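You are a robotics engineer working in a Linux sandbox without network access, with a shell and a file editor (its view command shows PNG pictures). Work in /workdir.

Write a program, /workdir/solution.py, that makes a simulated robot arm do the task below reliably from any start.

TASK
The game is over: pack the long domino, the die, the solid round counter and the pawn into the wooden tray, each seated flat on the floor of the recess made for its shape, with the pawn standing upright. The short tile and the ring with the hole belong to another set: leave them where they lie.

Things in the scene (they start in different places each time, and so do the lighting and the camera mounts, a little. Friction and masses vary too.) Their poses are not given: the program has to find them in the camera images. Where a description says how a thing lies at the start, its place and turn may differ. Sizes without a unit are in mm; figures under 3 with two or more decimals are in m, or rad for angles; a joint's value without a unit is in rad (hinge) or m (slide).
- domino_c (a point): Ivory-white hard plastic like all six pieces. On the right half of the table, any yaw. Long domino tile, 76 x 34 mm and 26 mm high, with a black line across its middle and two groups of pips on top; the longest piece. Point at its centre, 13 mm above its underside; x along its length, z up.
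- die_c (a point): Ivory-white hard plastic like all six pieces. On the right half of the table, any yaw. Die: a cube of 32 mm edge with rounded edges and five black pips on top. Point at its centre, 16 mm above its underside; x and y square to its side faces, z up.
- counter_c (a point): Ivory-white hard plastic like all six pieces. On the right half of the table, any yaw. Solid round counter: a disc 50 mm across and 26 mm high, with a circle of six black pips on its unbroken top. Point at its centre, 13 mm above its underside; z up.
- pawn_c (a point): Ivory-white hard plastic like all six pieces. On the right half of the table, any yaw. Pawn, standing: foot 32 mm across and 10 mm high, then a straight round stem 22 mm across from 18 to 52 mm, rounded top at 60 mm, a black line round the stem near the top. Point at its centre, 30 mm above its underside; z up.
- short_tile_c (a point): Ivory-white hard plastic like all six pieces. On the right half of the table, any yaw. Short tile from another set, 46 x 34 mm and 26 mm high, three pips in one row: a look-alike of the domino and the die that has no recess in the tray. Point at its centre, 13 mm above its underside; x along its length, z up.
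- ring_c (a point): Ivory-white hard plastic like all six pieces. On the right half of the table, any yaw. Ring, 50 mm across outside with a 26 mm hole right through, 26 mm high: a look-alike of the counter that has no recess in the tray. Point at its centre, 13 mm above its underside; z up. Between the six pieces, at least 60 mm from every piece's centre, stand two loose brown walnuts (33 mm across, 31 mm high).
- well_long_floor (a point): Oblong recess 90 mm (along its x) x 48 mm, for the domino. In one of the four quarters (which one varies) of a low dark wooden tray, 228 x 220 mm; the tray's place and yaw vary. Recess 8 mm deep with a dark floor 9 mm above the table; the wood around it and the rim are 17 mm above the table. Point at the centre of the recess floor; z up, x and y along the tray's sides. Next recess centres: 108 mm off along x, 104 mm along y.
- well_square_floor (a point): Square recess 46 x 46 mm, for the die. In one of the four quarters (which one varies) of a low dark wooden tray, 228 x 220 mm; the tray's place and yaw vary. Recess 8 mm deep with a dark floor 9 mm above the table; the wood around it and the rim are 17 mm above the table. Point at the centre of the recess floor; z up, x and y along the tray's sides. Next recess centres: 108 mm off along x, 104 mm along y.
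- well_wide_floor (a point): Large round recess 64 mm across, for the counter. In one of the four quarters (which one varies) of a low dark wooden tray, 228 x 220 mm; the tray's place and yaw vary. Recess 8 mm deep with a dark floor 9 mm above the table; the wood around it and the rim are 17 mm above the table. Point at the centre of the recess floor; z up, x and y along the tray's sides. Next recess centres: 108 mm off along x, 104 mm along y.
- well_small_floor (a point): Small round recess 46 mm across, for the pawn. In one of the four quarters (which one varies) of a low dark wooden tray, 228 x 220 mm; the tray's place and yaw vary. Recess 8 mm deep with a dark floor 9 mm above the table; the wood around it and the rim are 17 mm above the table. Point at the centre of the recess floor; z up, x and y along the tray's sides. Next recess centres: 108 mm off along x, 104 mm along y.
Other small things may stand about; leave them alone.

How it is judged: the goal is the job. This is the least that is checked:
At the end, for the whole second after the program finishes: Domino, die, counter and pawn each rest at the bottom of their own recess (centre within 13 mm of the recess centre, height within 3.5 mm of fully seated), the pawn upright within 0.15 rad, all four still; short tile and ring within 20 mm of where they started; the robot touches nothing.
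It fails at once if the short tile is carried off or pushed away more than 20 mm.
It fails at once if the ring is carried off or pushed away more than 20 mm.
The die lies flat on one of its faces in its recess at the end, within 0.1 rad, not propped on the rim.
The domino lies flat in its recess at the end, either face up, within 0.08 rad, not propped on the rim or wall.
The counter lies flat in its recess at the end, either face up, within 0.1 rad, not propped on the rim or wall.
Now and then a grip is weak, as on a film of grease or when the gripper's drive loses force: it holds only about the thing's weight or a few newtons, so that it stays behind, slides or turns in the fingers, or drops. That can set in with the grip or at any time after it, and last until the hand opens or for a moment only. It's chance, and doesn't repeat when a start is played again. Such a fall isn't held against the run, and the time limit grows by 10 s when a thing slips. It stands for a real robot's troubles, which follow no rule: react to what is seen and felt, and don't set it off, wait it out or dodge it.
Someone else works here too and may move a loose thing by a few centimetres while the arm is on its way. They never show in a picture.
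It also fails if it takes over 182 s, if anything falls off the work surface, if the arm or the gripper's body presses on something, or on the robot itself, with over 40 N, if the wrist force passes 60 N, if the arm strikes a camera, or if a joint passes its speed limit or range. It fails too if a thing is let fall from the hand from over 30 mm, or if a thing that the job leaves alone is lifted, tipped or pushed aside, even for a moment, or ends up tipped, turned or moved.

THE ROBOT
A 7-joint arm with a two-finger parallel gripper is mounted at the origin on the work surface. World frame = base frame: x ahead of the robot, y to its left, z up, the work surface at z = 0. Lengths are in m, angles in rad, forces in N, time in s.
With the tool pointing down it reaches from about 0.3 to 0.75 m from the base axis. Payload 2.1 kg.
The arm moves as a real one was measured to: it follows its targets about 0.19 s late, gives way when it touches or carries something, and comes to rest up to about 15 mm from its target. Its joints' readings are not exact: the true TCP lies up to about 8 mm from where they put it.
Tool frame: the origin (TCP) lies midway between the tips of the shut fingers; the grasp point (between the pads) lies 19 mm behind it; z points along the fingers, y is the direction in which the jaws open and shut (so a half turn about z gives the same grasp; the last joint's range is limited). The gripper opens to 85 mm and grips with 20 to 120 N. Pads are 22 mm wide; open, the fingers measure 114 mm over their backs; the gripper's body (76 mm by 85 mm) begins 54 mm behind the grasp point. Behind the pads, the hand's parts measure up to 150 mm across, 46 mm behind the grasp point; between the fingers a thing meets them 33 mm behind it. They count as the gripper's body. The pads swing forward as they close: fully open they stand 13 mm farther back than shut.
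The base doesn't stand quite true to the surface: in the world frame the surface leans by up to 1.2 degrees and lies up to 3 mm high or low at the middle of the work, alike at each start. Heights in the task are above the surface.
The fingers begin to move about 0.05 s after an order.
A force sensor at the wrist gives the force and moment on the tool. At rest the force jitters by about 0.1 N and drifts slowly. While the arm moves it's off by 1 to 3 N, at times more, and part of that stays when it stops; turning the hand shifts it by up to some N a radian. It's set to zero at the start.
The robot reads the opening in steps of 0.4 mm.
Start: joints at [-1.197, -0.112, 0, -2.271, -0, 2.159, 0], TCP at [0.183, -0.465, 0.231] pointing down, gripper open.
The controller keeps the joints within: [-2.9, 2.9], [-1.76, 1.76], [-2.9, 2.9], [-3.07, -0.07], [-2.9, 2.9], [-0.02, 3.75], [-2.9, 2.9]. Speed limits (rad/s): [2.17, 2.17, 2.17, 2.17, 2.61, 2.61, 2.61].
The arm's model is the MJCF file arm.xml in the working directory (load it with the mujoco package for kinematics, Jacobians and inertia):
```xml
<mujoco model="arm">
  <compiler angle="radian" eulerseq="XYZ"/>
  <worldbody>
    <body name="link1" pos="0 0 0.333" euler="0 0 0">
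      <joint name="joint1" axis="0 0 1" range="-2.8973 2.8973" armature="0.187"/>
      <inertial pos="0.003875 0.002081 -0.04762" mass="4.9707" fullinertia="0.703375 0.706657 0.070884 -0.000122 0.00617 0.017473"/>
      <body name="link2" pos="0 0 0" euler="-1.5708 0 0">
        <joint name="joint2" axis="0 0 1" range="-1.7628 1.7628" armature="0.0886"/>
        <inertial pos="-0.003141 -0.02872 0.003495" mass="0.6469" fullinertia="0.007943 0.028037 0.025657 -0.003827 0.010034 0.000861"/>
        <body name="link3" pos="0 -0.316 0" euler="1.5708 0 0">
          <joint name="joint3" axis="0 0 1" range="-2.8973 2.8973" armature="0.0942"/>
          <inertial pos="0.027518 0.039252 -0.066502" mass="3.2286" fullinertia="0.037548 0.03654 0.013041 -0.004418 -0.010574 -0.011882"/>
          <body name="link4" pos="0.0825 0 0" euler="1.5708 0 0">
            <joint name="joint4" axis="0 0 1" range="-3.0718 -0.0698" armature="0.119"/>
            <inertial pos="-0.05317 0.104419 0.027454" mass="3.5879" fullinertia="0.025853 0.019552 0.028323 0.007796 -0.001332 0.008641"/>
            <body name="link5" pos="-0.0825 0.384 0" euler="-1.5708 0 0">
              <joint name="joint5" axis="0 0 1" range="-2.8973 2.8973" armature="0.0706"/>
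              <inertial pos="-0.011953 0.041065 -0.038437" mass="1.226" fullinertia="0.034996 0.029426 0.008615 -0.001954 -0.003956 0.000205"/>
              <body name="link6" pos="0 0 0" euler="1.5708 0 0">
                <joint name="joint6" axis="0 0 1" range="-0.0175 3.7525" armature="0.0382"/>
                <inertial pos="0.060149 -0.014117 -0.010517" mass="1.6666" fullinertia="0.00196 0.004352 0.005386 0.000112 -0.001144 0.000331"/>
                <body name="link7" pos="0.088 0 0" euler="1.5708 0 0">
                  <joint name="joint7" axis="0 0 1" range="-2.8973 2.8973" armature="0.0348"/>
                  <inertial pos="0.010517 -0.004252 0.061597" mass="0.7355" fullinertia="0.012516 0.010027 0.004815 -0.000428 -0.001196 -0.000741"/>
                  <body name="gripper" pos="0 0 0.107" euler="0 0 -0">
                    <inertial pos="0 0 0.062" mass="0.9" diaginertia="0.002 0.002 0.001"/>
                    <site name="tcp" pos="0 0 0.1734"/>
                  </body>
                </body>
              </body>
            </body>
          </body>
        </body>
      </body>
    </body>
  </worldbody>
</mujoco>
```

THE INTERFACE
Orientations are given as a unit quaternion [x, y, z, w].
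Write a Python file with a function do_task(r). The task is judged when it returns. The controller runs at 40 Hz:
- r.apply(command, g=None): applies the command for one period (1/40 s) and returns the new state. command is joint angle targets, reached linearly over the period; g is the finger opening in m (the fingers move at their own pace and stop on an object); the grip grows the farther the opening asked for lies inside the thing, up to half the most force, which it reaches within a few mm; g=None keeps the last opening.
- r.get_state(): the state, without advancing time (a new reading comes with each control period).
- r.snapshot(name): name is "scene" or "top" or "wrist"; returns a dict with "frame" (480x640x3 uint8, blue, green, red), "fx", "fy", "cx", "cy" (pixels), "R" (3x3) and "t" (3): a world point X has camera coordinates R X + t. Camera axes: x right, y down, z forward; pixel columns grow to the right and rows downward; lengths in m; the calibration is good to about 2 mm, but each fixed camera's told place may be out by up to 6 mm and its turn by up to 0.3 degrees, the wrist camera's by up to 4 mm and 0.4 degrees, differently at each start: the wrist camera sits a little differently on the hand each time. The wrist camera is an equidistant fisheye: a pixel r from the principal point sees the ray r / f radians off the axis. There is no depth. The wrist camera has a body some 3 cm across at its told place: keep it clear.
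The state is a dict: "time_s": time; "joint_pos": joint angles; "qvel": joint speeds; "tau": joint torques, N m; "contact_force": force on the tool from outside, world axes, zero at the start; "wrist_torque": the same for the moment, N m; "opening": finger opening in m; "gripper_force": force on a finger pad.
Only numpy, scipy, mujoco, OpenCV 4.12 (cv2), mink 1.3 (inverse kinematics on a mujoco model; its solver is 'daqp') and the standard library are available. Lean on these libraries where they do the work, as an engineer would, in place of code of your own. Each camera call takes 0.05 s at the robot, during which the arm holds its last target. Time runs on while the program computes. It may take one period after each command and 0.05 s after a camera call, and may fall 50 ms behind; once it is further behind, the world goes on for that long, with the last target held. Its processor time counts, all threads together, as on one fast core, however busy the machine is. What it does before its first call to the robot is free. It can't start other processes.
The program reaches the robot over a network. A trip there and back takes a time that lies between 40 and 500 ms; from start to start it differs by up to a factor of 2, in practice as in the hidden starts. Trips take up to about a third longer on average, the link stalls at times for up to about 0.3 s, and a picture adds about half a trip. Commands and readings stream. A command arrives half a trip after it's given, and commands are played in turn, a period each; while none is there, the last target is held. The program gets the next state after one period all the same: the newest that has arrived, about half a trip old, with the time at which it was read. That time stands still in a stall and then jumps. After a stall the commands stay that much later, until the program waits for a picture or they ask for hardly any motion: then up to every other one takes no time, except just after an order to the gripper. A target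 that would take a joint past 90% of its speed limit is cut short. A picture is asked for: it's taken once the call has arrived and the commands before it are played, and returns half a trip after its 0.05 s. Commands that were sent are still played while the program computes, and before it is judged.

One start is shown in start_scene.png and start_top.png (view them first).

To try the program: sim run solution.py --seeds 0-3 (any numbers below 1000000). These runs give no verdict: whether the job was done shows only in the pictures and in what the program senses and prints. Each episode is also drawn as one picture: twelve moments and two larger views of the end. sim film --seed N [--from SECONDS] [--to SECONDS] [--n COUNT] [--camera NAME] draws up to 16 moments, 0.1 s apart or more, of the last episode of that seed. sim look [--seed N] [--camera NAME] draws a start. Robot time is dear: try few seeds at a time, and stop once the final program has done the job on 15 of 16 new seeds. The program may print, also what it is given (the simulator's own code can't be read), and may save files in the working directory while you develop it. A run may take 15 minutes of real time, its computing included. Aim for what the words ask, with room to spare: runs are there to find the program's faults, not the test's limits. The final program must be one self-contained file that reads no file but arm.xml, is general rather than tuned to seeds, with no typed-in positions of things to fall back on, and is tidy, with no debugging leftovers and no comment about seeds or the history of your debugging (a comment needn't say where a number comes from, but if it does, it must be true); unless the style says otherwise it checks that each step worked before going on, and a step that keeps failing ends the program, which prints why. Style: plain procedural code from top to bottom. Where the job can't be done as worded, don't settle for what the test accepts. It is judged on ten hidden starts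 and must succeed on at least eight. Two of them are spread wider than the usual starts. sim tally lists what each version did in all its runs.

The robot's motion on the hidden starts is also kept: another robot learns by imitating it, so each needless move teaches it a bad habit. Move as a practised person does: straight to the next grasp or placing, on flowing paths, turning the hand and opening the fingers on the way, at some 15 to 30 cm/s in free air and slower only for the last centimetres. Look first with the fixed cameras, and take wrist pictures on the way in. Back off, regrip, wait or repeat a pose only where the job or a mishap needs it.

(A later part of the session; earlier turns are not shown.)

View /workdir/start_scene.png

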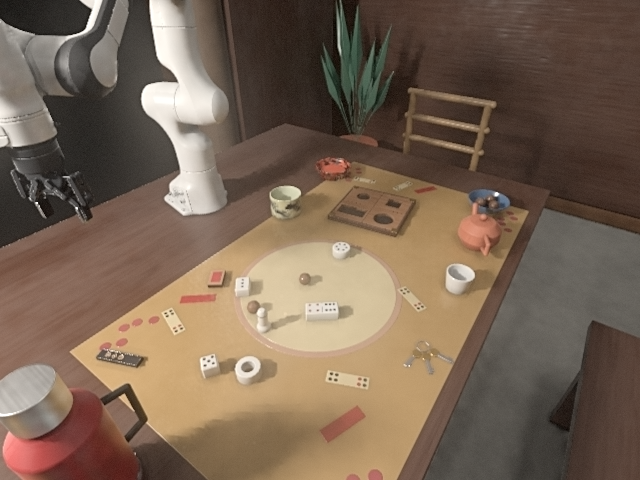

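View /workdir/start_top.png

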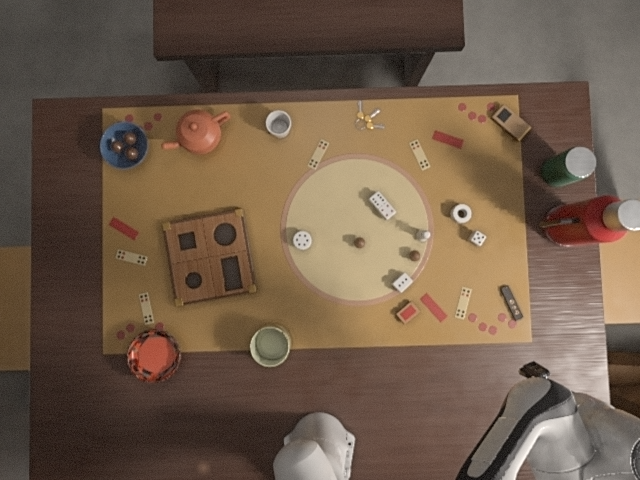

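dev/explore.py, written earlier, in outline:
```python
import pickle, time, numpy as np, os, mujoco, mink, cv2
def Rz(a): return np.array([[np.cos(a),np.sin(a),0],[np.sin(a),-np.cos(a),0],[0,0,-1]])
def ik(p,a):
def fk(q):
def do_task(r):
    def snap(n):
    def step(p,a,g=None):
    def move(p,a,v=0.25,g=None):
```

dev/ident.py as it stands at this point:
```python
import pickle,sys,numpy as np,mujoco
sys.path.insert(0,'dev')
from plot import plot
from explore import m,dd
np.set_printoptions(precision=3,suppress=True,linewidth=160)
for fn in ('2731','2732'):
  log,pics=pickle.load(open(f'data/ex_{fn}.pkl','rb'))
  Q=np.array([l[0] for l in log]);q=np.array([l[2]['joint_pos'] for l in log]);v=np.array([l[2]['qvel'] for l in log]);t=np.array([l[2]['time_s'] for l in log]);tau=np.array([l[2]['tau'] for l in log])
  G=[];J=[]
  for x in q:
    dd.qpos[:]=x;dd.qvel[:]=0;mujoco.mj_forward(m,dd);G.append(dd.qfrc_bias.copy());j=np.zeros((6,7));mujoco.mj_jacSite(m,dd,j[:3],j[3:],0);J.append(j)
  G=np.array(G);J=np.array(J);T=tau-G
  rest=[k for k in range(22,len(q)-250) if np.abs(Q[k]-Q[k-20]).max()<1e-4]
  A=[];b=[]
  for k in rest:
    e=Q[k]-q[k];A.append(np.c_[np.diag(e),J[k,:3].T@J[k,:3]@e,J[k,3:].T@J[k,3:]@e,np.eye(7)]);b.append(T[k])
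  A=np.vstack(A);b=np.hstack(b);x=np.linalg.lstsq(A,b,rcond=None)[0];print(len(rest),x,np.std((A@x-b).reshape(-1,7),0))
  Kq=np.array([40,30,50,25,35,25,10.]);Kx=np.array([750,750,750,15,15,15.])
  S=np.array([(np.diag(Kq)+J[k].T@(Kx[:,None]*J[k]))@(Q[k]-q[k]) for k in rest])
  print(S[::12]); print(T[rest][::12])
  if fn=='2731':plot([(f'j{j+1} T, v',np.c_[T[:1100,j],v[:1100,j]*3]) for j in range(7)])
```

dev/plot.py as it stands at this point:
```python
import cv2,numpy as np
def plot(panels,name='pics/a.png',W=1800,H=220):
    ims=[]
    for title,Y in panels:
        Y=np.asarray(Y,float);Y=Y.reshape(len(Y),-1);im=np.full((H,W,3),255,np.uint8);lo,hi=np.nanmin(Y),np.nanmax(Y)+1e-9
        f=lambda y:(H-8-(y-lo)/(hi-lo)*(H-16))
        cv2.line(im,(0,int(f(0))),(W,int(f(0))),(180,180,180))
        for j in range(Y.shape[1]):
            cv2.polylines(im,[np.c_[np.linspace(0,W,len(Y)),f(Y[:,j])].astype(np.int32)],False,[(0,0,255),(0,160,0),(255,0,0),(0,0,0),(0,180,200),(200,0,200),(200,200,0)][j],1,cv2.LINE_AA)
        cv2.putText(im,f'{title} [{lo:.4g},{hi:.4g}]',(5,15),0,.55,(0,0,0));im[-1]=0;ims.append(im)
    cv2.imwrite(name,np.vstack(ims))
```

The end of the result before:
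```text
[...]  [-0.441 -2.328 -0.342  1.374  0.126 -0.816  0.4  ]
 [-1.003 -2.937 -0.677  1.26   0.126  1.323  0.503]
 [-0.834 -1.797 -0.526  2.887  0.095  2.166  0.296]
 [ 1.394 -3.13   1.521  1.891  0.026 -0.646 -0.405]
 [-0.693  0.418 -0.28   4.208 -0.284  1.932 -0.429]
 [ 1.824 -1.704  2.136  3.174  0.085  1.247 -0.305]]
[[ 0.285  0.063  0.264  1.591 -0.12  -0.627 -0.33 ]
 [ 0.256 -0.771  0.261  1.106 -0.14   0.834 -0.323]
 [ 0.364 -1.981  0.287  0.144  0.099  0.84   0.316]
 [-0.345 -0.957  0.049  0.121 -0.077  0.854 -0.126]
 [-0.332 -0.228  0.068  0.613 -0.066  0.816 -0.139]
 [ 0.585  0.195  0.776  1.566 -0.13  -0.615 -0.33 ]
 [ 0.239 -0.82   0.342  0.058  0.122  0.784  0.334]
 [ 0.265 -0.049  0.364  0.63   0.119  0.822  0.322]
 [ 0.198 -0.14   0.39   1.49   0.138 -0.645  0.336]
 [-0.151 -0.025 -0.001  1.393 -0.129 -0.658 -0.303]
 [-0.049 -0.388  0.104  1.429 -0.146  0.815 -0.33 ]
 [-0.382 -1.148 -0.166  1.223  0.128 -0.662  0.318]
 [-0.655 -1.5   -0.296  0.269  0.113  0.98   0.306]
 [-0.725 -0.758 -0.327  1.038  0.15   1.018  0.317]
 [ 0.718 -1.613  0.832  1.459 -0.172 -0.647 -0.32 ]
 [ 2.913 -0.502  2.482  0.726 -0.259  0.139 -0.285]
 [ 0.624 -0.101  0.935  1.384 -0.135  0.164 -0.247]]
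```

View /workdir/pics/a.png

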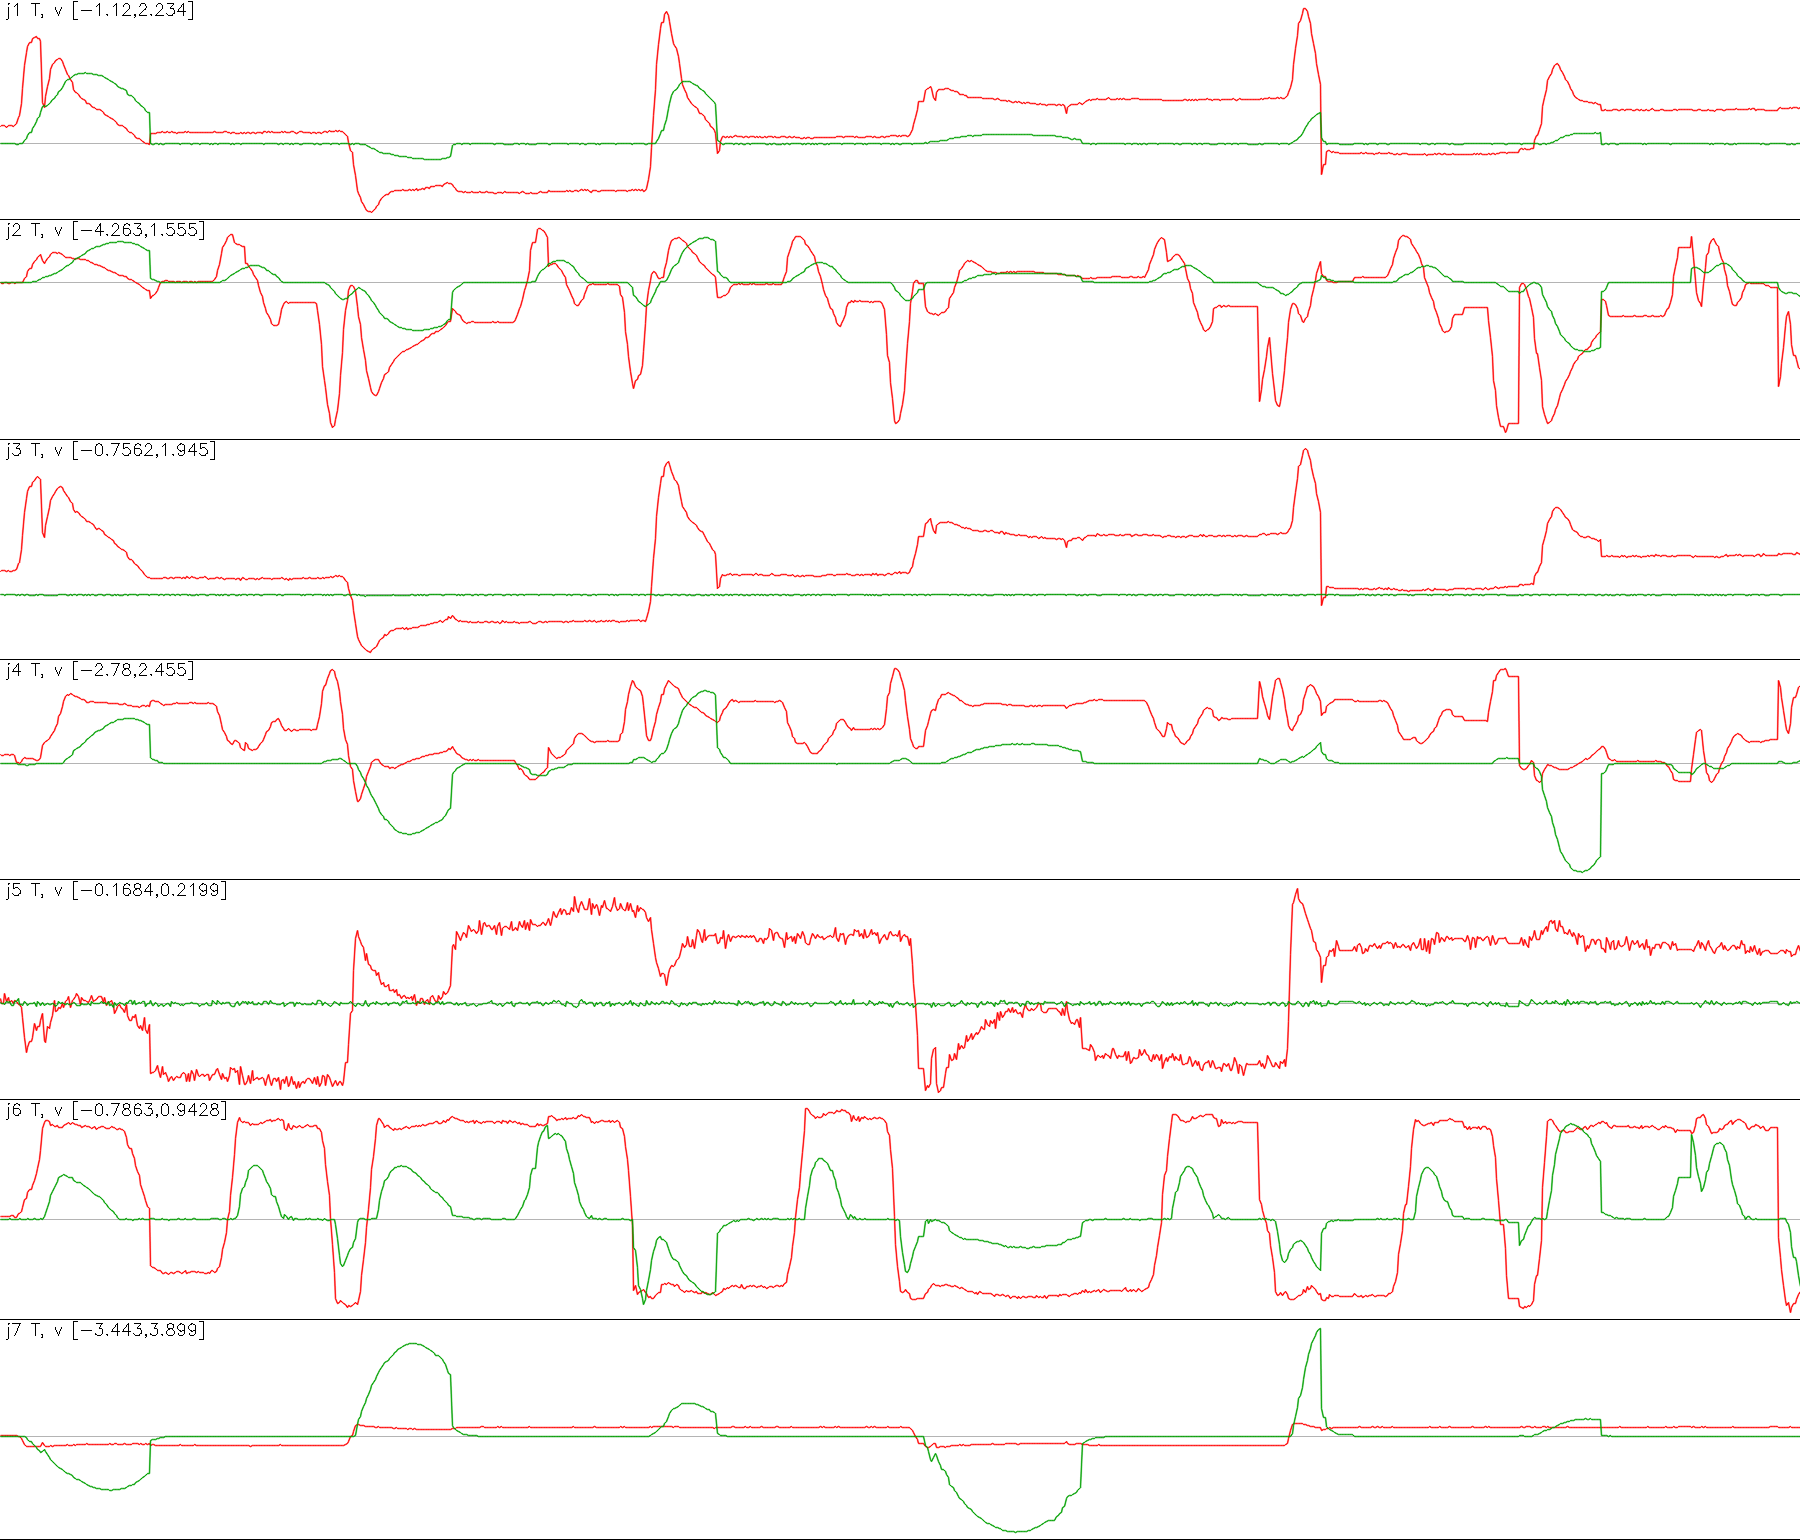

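```bash
cd /workdir; cat > dev/ident.py <<'E'
import pickle,sys,numpy as np,mujoco
sys.path.insert(0,'dev')
from explore import m,dd
np.set_printoptions(precision=3,suppress=True,linewidth=160)
def terms(x,off):
    dd.qpos[:]=x;dd.qvel[:]=0;mujoco.mj_forward(m,dd);j=np.zeros((6,7))
    mujoco.mj_jac(m,dd,j[:3],j[3:],dd.site_xpos[0]-off*dd.site_xmat[0].reshape(3,3)[:,2],8);return dd.qfrc_bias.copy(),j
for fn in ('2731','2732'):
  log,pics=pickle.load(open(f'data/ex_{fn}.pkl','rb'))
  Q=np.array([l[0] for l in log]);q=np.array([l[2]['joint_pos'] for l in log]);v=np.array([l[2]['qvel'] for l in log]);t=np.array([l[2]['time_s'] for l in log]);tau=np.array([l[2]['tau'] for l in log])
  rest=[k for k in range(22,len(q)) if np.abs(Q[k]-Q[k-14]).max()<1e-4 and np.abs(v[k-2:k+1]).max()<.008 and t[k]>t[k-1]]
  for off in (0,.1,.15,.1734,.2):
    A=[];b=[]
    for k in rest:
      G,J=terms(q[k],off)
      e=Q[k]-q[k];A.append(np.c_[np.diag(e),J[:3].T@J[:3]@e,J[3:].T@J[3:]@e,np.eye(7)]);b.append(tau[k]-G)
    A=np.vstack(A);b=np.hstack(b);x=np.linalg.lstsq(A,b,rcond=None)[0];print(off,len(rest),x,np.std((A@x-b).reshape(-1,7),0))
E
python dev/ident.py
```

```text
0 153 [  58.072   40.817  -28.925   32.753 3557.304   22.105   16.673  370.113    7.297    0.217    0.353    0.364   -0.342    0.04    -0.259    0.032] [0.184 0.088 0.104 0.269 0.081 0.121 0.025]
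0.1 153 [  59.197   35.427  -28.117   26.639 1280.944   24.755   12.447  379.916   12.071    0.225    0.253    0.365   -0.062    0.016   -0.118    0.03 ] [0.172 0.041 0.081 0.099 0.03  0.061 0.012]
0.15 153 [  60.203   33.818  -26.263   24.626 1382.361   25.432   11.761  374.512   12.846    0.231    0.196    0.362    0.075    0.015   -0.045    0.029] [0.169 0.043 0.082 0.046 0.016 0.027 0.01 ]
0.1734 153 [  60.588   33.177  -25.161   23.97  1674.026   25.583   11.73   371.003   12.881    0.235    0.171    0.36     0.133    0.017   -0.013    0.029] [0.167 0.053 0.083 0.044 0.017 0.015 0.01 ]
0.2 153 [  60.939   32.518  -23.748   23.444 2181.136   25.629   11.906  366.456   12.682    0.238    0.144    0.358    0.195    0.021    0.022    0.029] [0.165 0.071 0.085 0.059 0.024 0.021 0.011]
0 126 [   11.295    38.669   -36.827    28.59  11951.13     22.135    16.353   397.258     7.95      0.149     0.372     0.363    -0.32      0.088    -0.242
     0.023] [0.19  0.111 0.137 0.285 0.077 0.174 0.018]
0.1 126 [  19.785   34.846  -23.211   25.566 5784.088   24.636   11.913  387.981   12.787    0.16     0.26     0.343   -0.061    0.047   -0.106    0.028] [0.174 0.068 0.105 0.105 0.027 0.081 0.009]
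0.15 126 [  22.719   33.492  -13.762   24.807 2111.957   25.23    11.343  379.414   13.408    0.169    0.213    0.331    0.052    0.017   -0.044    0.028] [0.167 0.057 0.097 0.046 0.013 0.032 0.008]
0.1734 126 [ 23.695  32.889  -9.058  24.643 316.494  25.353  11.4   375.197  13.346   0.174   0.194   0.326   0.1     0.001  -0.017   0.028] [0.164 0.061 0.095 0.039 0.013 0.013 0.008]
0.2 126 [   24.506    32.226    -3.523    24.597 -1775.606    25.379    11.703   370.279    13.016     0.179     0.175     0.319     0.151    -0.017     0.011
     0.028] [0.16  0.074 0.094 0.052 0.019 0.024 0.009]
```

```bash
cd /workdir; cat > dev/ident2.py <<'E'
import pickle,sys,numpy as np,mujoco
sys.path.insert(0,'dev')
from explore import m,dd
from plot import plot
np.set_printoptions(precision=3,suppress=True,linewidth=160)
Kq=np.array([40,30,50,25,35,25,10.]);Kx=np.array([400,400,400,15,15,15.])
Dq=np.array([4,6,5,5,3,2,1.]);Dx=np.array([37,37,37,2,2,2.])
def terms(x,v):
    dd.qpos[:]=x;dd.qvel[:]=v;mujoco.mj_forward(m,dd);j=np.zeros((6,7))
    mujoco.mj_jacSite(m,dd,j[:3],j[3:],0);return dd.qfrc_bias.copy(),j
for fn in ('2731','2732'):
  log,pics=pickle.load(open(f'data/ex_{fn}.pkl','rb'))
  Q=np.array([l[0] for l in log]);q=np.array([l[2]['joint_pos'] for l in log]);v=np.array([l[2]['qvel'] for l in log]);t=np.array([l[2]['time_s'] for l in log]);tau=np.array([l[2]['tau'] for l in log])
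  GJ=[terms(a,b*0) for a,b in zip(q,v)];T=tau-np.array([g[0] for g in GJ])
  K=np.array([np.diag(Kq)+g[1].T@(Kx[:,None]*g[1]) for g in GJ]);D=np.array([np.diag(Dq)+g[1].T@(Dx[:,None]*g[1]) for g in GJ])
  R=np.zeros_like(q);S=R.copy();dl=np.zeros(len(q))
  for k in range(25,len(q)):
    ds=np.arange(2,22,.1); c=np.array([np.interp(k-ds,np.arange(len(Q)),Q[:,j]) for j in range(7)]).T
    s=(c-q[k])@K[k]-D[k]@v[k]; e=s-T[k]; i=np.argmin(((e-[-.25,-.2,-.3,-.1,0,0,-.03])**2*[1,1,1,1,3,3,3]).sum(1)); R[k]=e[i];dl[k]=ds[i];S[k]=s[i]
  mv=np.abs(v).max(1)>.1
  print(np.percentile(dl[mv],[10,25,50,75,90]),np.median(R[mv],0),np.std(R[mv],0))
  ok=np.arange(len(q))<len(q)-220
  for j in range(7):
    for sg in(1,-1):
      sel=ok&(sg*v[:,j]>.01)&(sg*v[:,j]<.08)
      if sel.sum()>3:print(j+1,sg,sel.sum(),np.percentile(S[sel,j],[25,50,75]),np.percentile(T[sel,j],[25,50,75]))
  if fn=='2731':plot([('dl',dl[:1100])]+[(f'j{j+1} R,v',np.c_[np.clip(R[:1100,j],-1,1),v[:1100,j]]) for j in range(7)])
E
python dev/ident2.py
```

View /workdir/pics/a.png

```text
[10.  11.5 12.5 14.1 17.3] [-0.185 -0.21  -0.218  0.003  0.054  0.256 -0.03 ] [0.215 0.423 0.247 0.475 0.115 0.451 0.06 ]
1 1 177 [0.293 0.398 0.62 ] [0.65  0.726 0.909]
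1 -1 148 [-0.975 -0.868 -0.806] [-0.842 -0.796 -0.751]
2 1 199 [-0.881 -0.175  0.748] [-0.41   0.349  1.035]
2 -1 167 [-2.111 -1.802 -1.122] [-1.896 -1.618 -1.07 ]
3 -1 8 [-1.533 -1.088 -0.669] [-1.487 -1.141 -0.759]
4 1 209 [1.182 1.338 1.826] [1.475 1.55  1.884]
4 -1 175 [-0.334 -0.06   0.495] [-0.284  0.062  0.171]
6 1 139 [1.216 1.415 1.581] [0.816 0.839 0.861]
6 -1 279 [-0.901 -0.506 -0.365] [-0.665 -0.642 -0.615]
7 1 65 [0.257 0.282 0.296] [0.314 0.319 0.329]
7 -1 76 [-0.355 -0.347 -0.311] [-0.332 -0.324 -0.318]
[13.6 14.8 15.8 16.5 17.4] [-0.143 -0.189 -0.197  0.016  0.038  0.271 -0.022] [0.199 0.39  0.225 0.419 0.128 0.413 0.084]
1 1 90 [0.616 0.892 1.16 ] [0.605 0.998 1.36 ]
1 -1 106 [-0.719 -0.678 -0.649] [-0.74  -0.676 -0.597]
2 1 181 [-1.083  0.237  0.776] [-0.513  0.533  1.089]
2 -1 158 [-2.328 -1.876 -1.36 ] [-2.307 -1.659 -1.234]
3 -1 6 [-0.726 -0.435 -0.435] [-1.035 -0.723 -0.723]
4 1 234 [1.01  1.382 1.973] [1.39  1.545 1.779]
4 -1 142 [0.025 0.44  0.682] [-0.17   0.142  0.262]
6 1 238 [0.66  1.173 1.424] [0.795 0.827 0.859]
6 -1 168 [-0.768 -0.564 -0.372] [-0.662 -0.646 -0.628]
7 1 55 [0.278 0.289 0.297] [0.313 0.319 0.333]
7 -1 47 [-0.359 -0.349 -0.329] [-0.332 -0.321 -0.318]
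```

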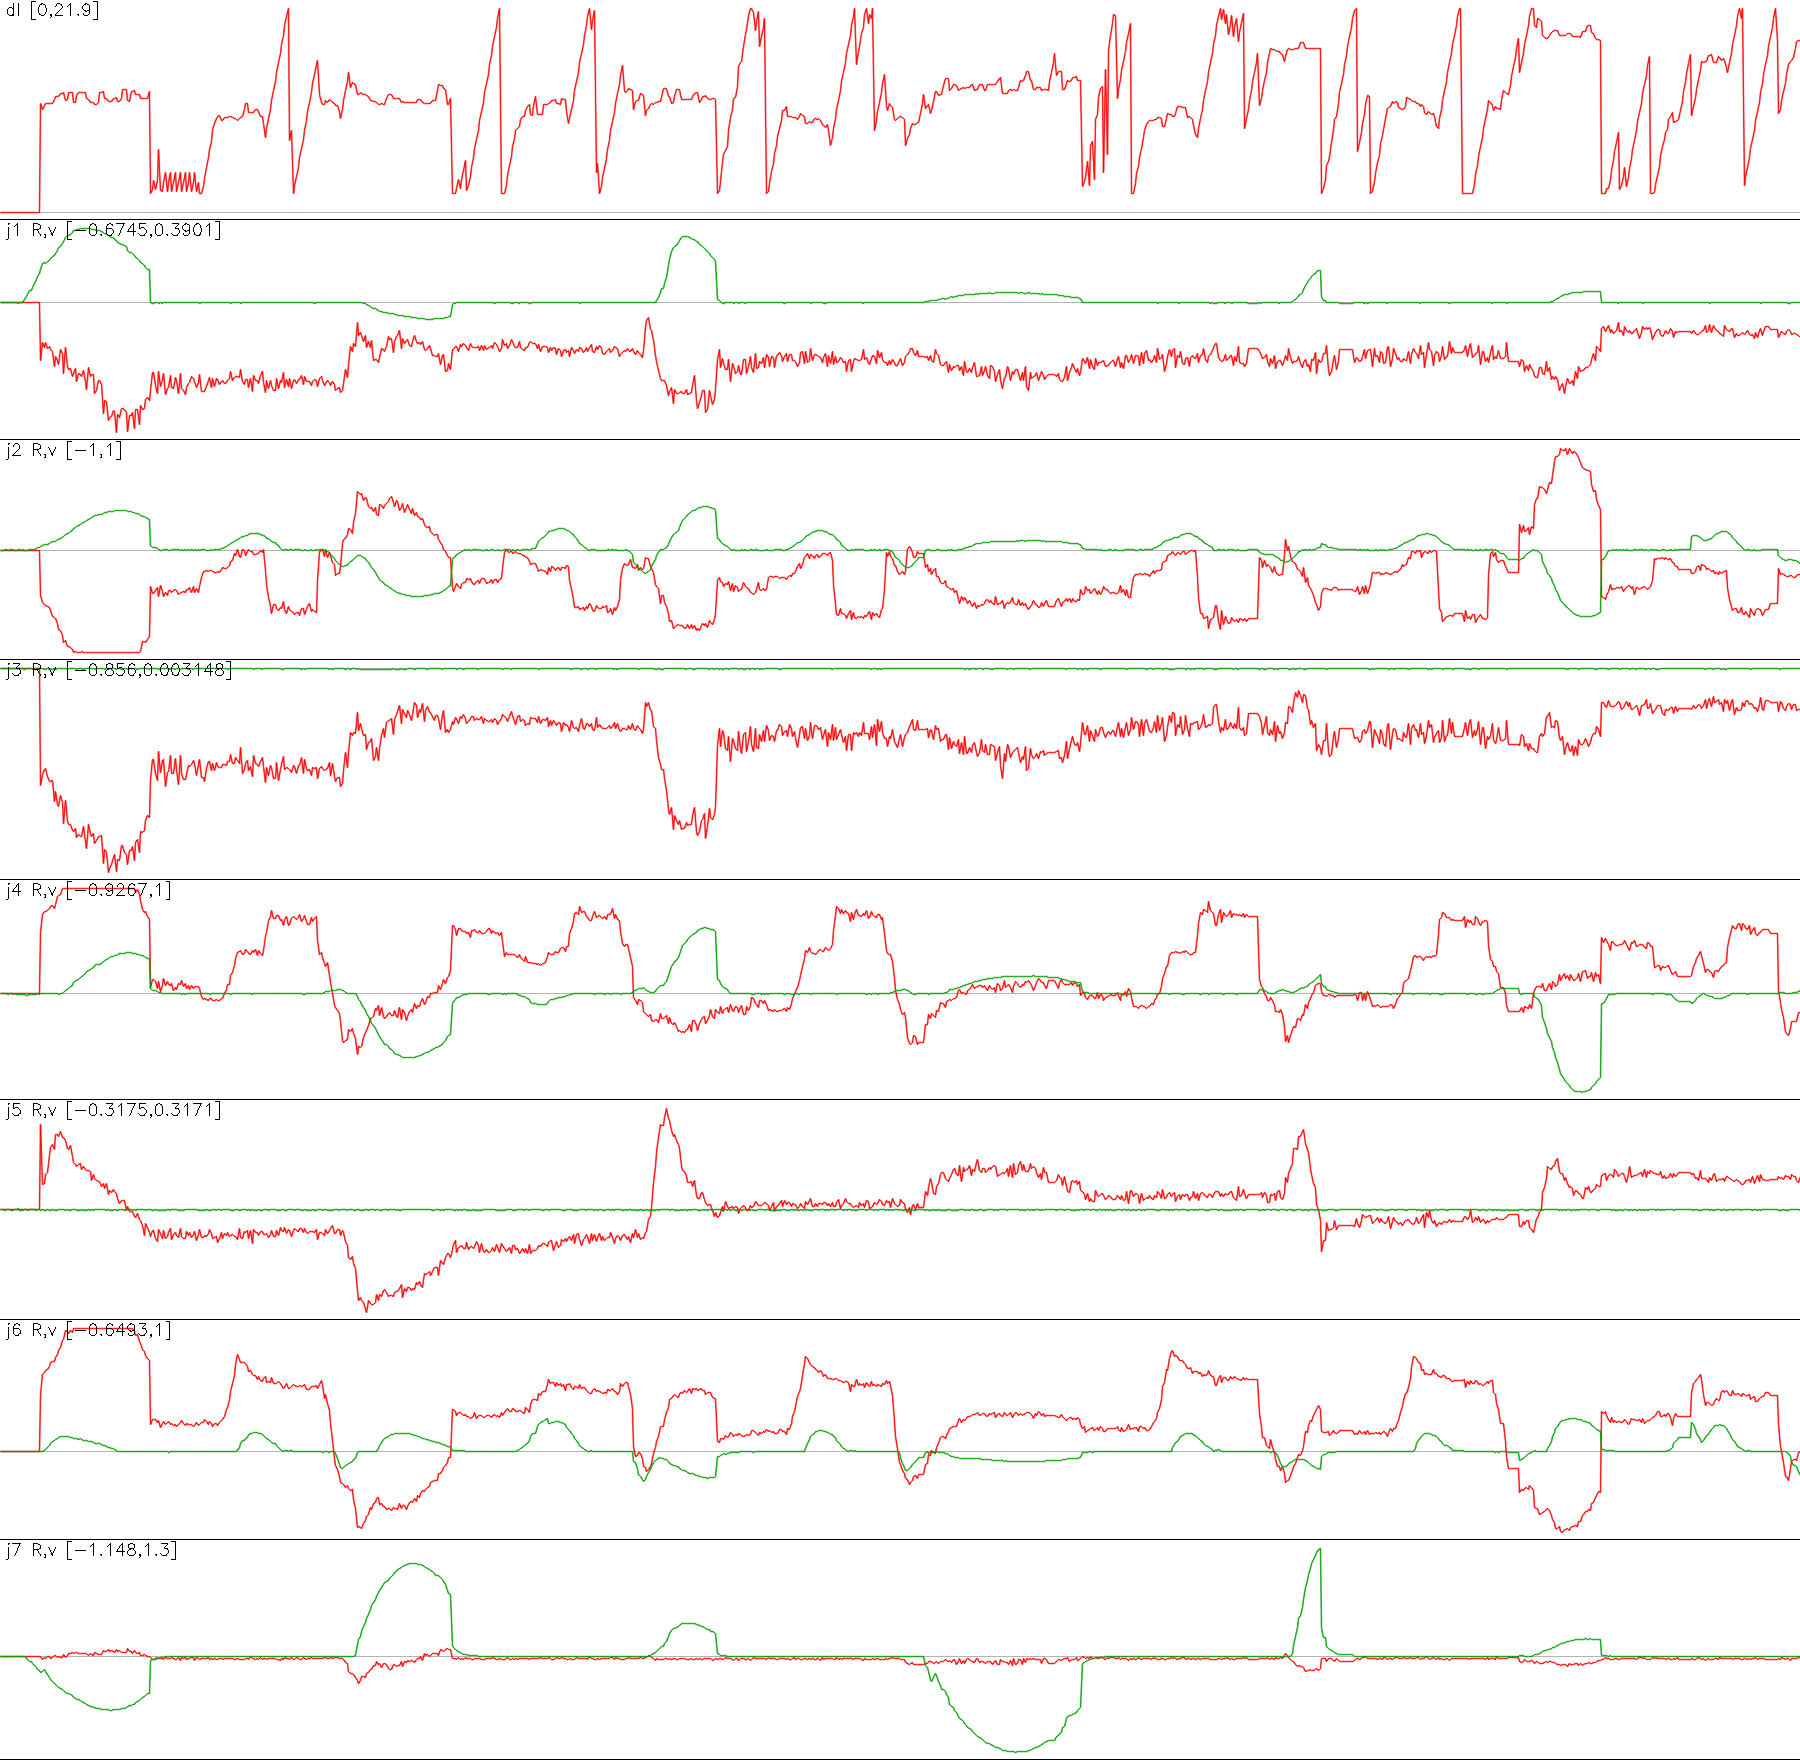

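```bash
cd /workdir; sed -i 's/mujoco.mj_jacSite(m,dd,j\[:3\],j\[3:\],0)/mujoco.mj_jacBody(m,dd,j[:3],j[3:],8)/' dev/ident2.py; python dev/ident2.py
```

View /workdir/pics/a.png

```text
[11.    11.7   12.6   14.425 17.4  ] [-0.174 -0.23  -0.251 -0.102  0.004  0.032 -0.026] [0.183 0.083 0.193 0.073 0.044 0.027 0.032]
1 1 177 [0.3   0.44  0.636] [0.65  0.726 0.909]
1 -1 148 [-1.072 -0.864 -0.804] [-0.842 -0.796 -0.751]
2 1 199 [-0.602  0.148  0.846] [-0.41   0.349  1.035]
2 -1 167 [-2.132 -1.89  -1.37 ] [-1.896 -1.618 -1.07 ]
3 -1 8 [-1.482 -1.156 -0.769] [-1.487 -1.141 -0.759]
4 1 209 [1.337 1.439 1.827] [1.475 1.55  1.884]
4 -1 175 [-0.437 -0.075  0.082] [-0.284  0.062  0.171]
6 1 139 [0.852 0.872 0.906] [0.816 0.839 0.861]
6 -1 279 [-0.641 -0.613 -0.579] [-0.665 -0.642 -0.615]
7 1 65 [0.281 0.293 0.307] [0.314 0.319 0.329]
7 -1 76 [-0.36 -0.35 -0.3 ] [-0.332 -0.324 -0.318]
[14.2 15.3 15.9 16.7 17.4] [-0.14  -0.217 -0.246 -0.098  0.005  0.031 -0.025] [0.151 0.085 0.168 0.073 0.041 0.024 0.054]
1 1 90 [0.559 0.865 1.156] [0.605 0.998 1.36 ]
1 -1 106 [-0.743 -0.668 -0.625] [-0.74  -0.676 -0.597]
2 1 181 [-0.749  0.281  0.882] [-0.513  0.533  1.089]
2 -1 158 [-2.488 -1.906 -1.357] [-2.307 -1.659 -1.234]
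3 -1 6 [-1.052 -0.743 -0.743] [-1.035 -0.723 -0.723]
4 1 234 [1.252 1.409 1.78 ] [1.39  1.545 1.779]
4 -1 142 [-0.267  0.055  0.171] [-0.17   0.142  0.262]
6 1 238 [0.84  0.868 0.898] [0.795 0.827 0.859]
6 -1 168 [-0.647 -0.618 -0.599] [-0.662 -0.646 -0.628]
7 1 55 [0.272 0.283 0.301] [0.313 0.319 0.333]
7 -1 47 [-0.372 -0.35  -0.341] [-0.332 -0.321 -0.318]
```

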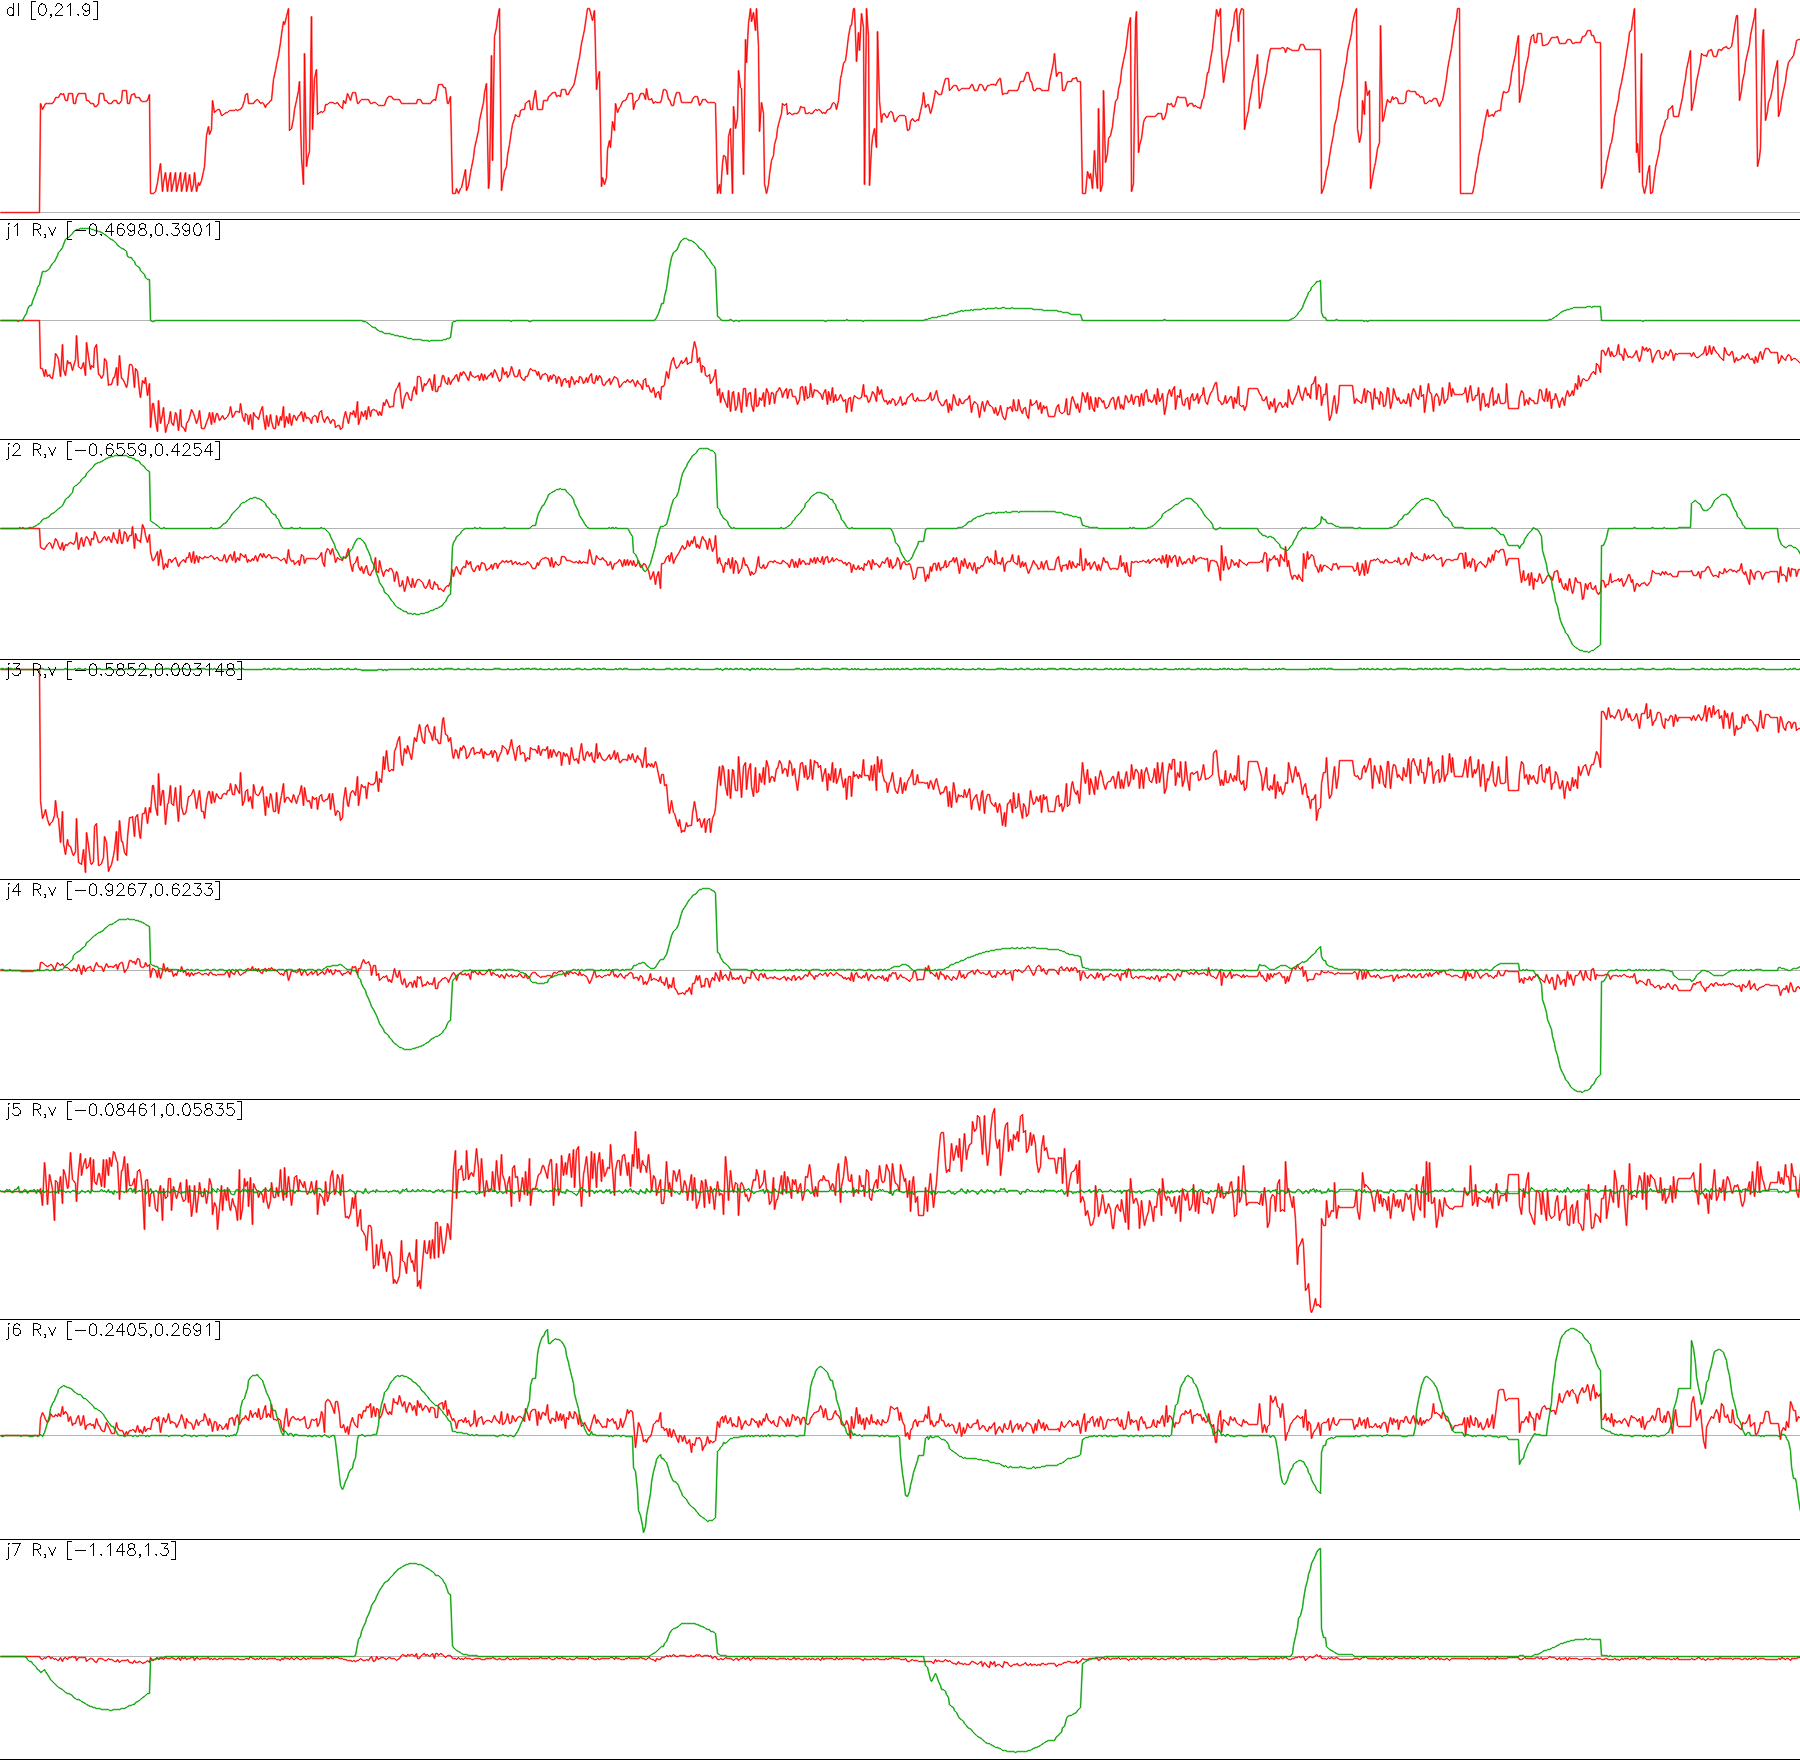

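```bash
cd /workdir; cat >> dev/ident2.py <<'E'
  a=np.zeros_like(v);dt=t[2:]-t[:-2];a[1:-1]=(v[2:]-v[:-2])/np.maximum(dt,1e-3)[:,None];good=np.r_[False,(dt>.03)&(dt<.07),False]&ok
  I=[]
  for k in range(len(q)):
    dd.qpos[:]=q[k];dd.qvel[:]=v[k];mujoco.mj_forward(m,dd);M=np.zeros(7);mujoco.mj_mulM(m,dd,M,a[k]);I.append(np.c_[M,dd.qfrc_bias-GJ[k][0]])
  I=np.array(I)
  for j in (0,1,3,5,6):
    sel=good&(np.abs(v[:,j])>.012)
    A=np.c_[np.sign(v[sel,j]),v[sel,j],np.ones(sel.sum()),I[sel,j,0],GJ and np.array([g[0][j] for g in GJ])[sel]-np.mean([g[0][j] for g in GJ])];b=S[sel,j]-I[sel,j,1]
    x=np.linalg.lstsq(A,b,rcond=None)[0];print('fit',j+1,x,np.std(A@x-b))
E
python dev/ident2.py | grep fit
```

```text
fit 1 [ 0.719 -0.005 -0.19   0.881  0.   ] 0.2802585632886219
fit 2 [ 1.013  0.373 -0.921  0.972  0.02 ] 0.1311017455967821
fit 4 [ 0.69  -0.069  0.68   0.937  0.06 ] 0.09817726861017789
fit 6 [ 0.693  0.196  0.137  0.887 -0.655] 0.04859449166136819
fit 7 [ 0.31  -0.013 -0.017  0.757  7.752] 0.04953452783323598
fit 1 [ 0.69  -0.335 -0.1    0.999  0.   ] 0.1915099306973321
fit 2 [ 1.048  0.451 -1.003  0.946  0.018] 0.1327292926332519
fit 4 [0.645 0.092 0.705 0.926 0.055] 0.10116333684073038
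fit 6 [ 0.709  0.265  0.136  0.637 -0.531] 0.04305022417433238
fit 7 [ 0.324 -0.016 -0.     0.954 17.513] 0.05687007075611116
```

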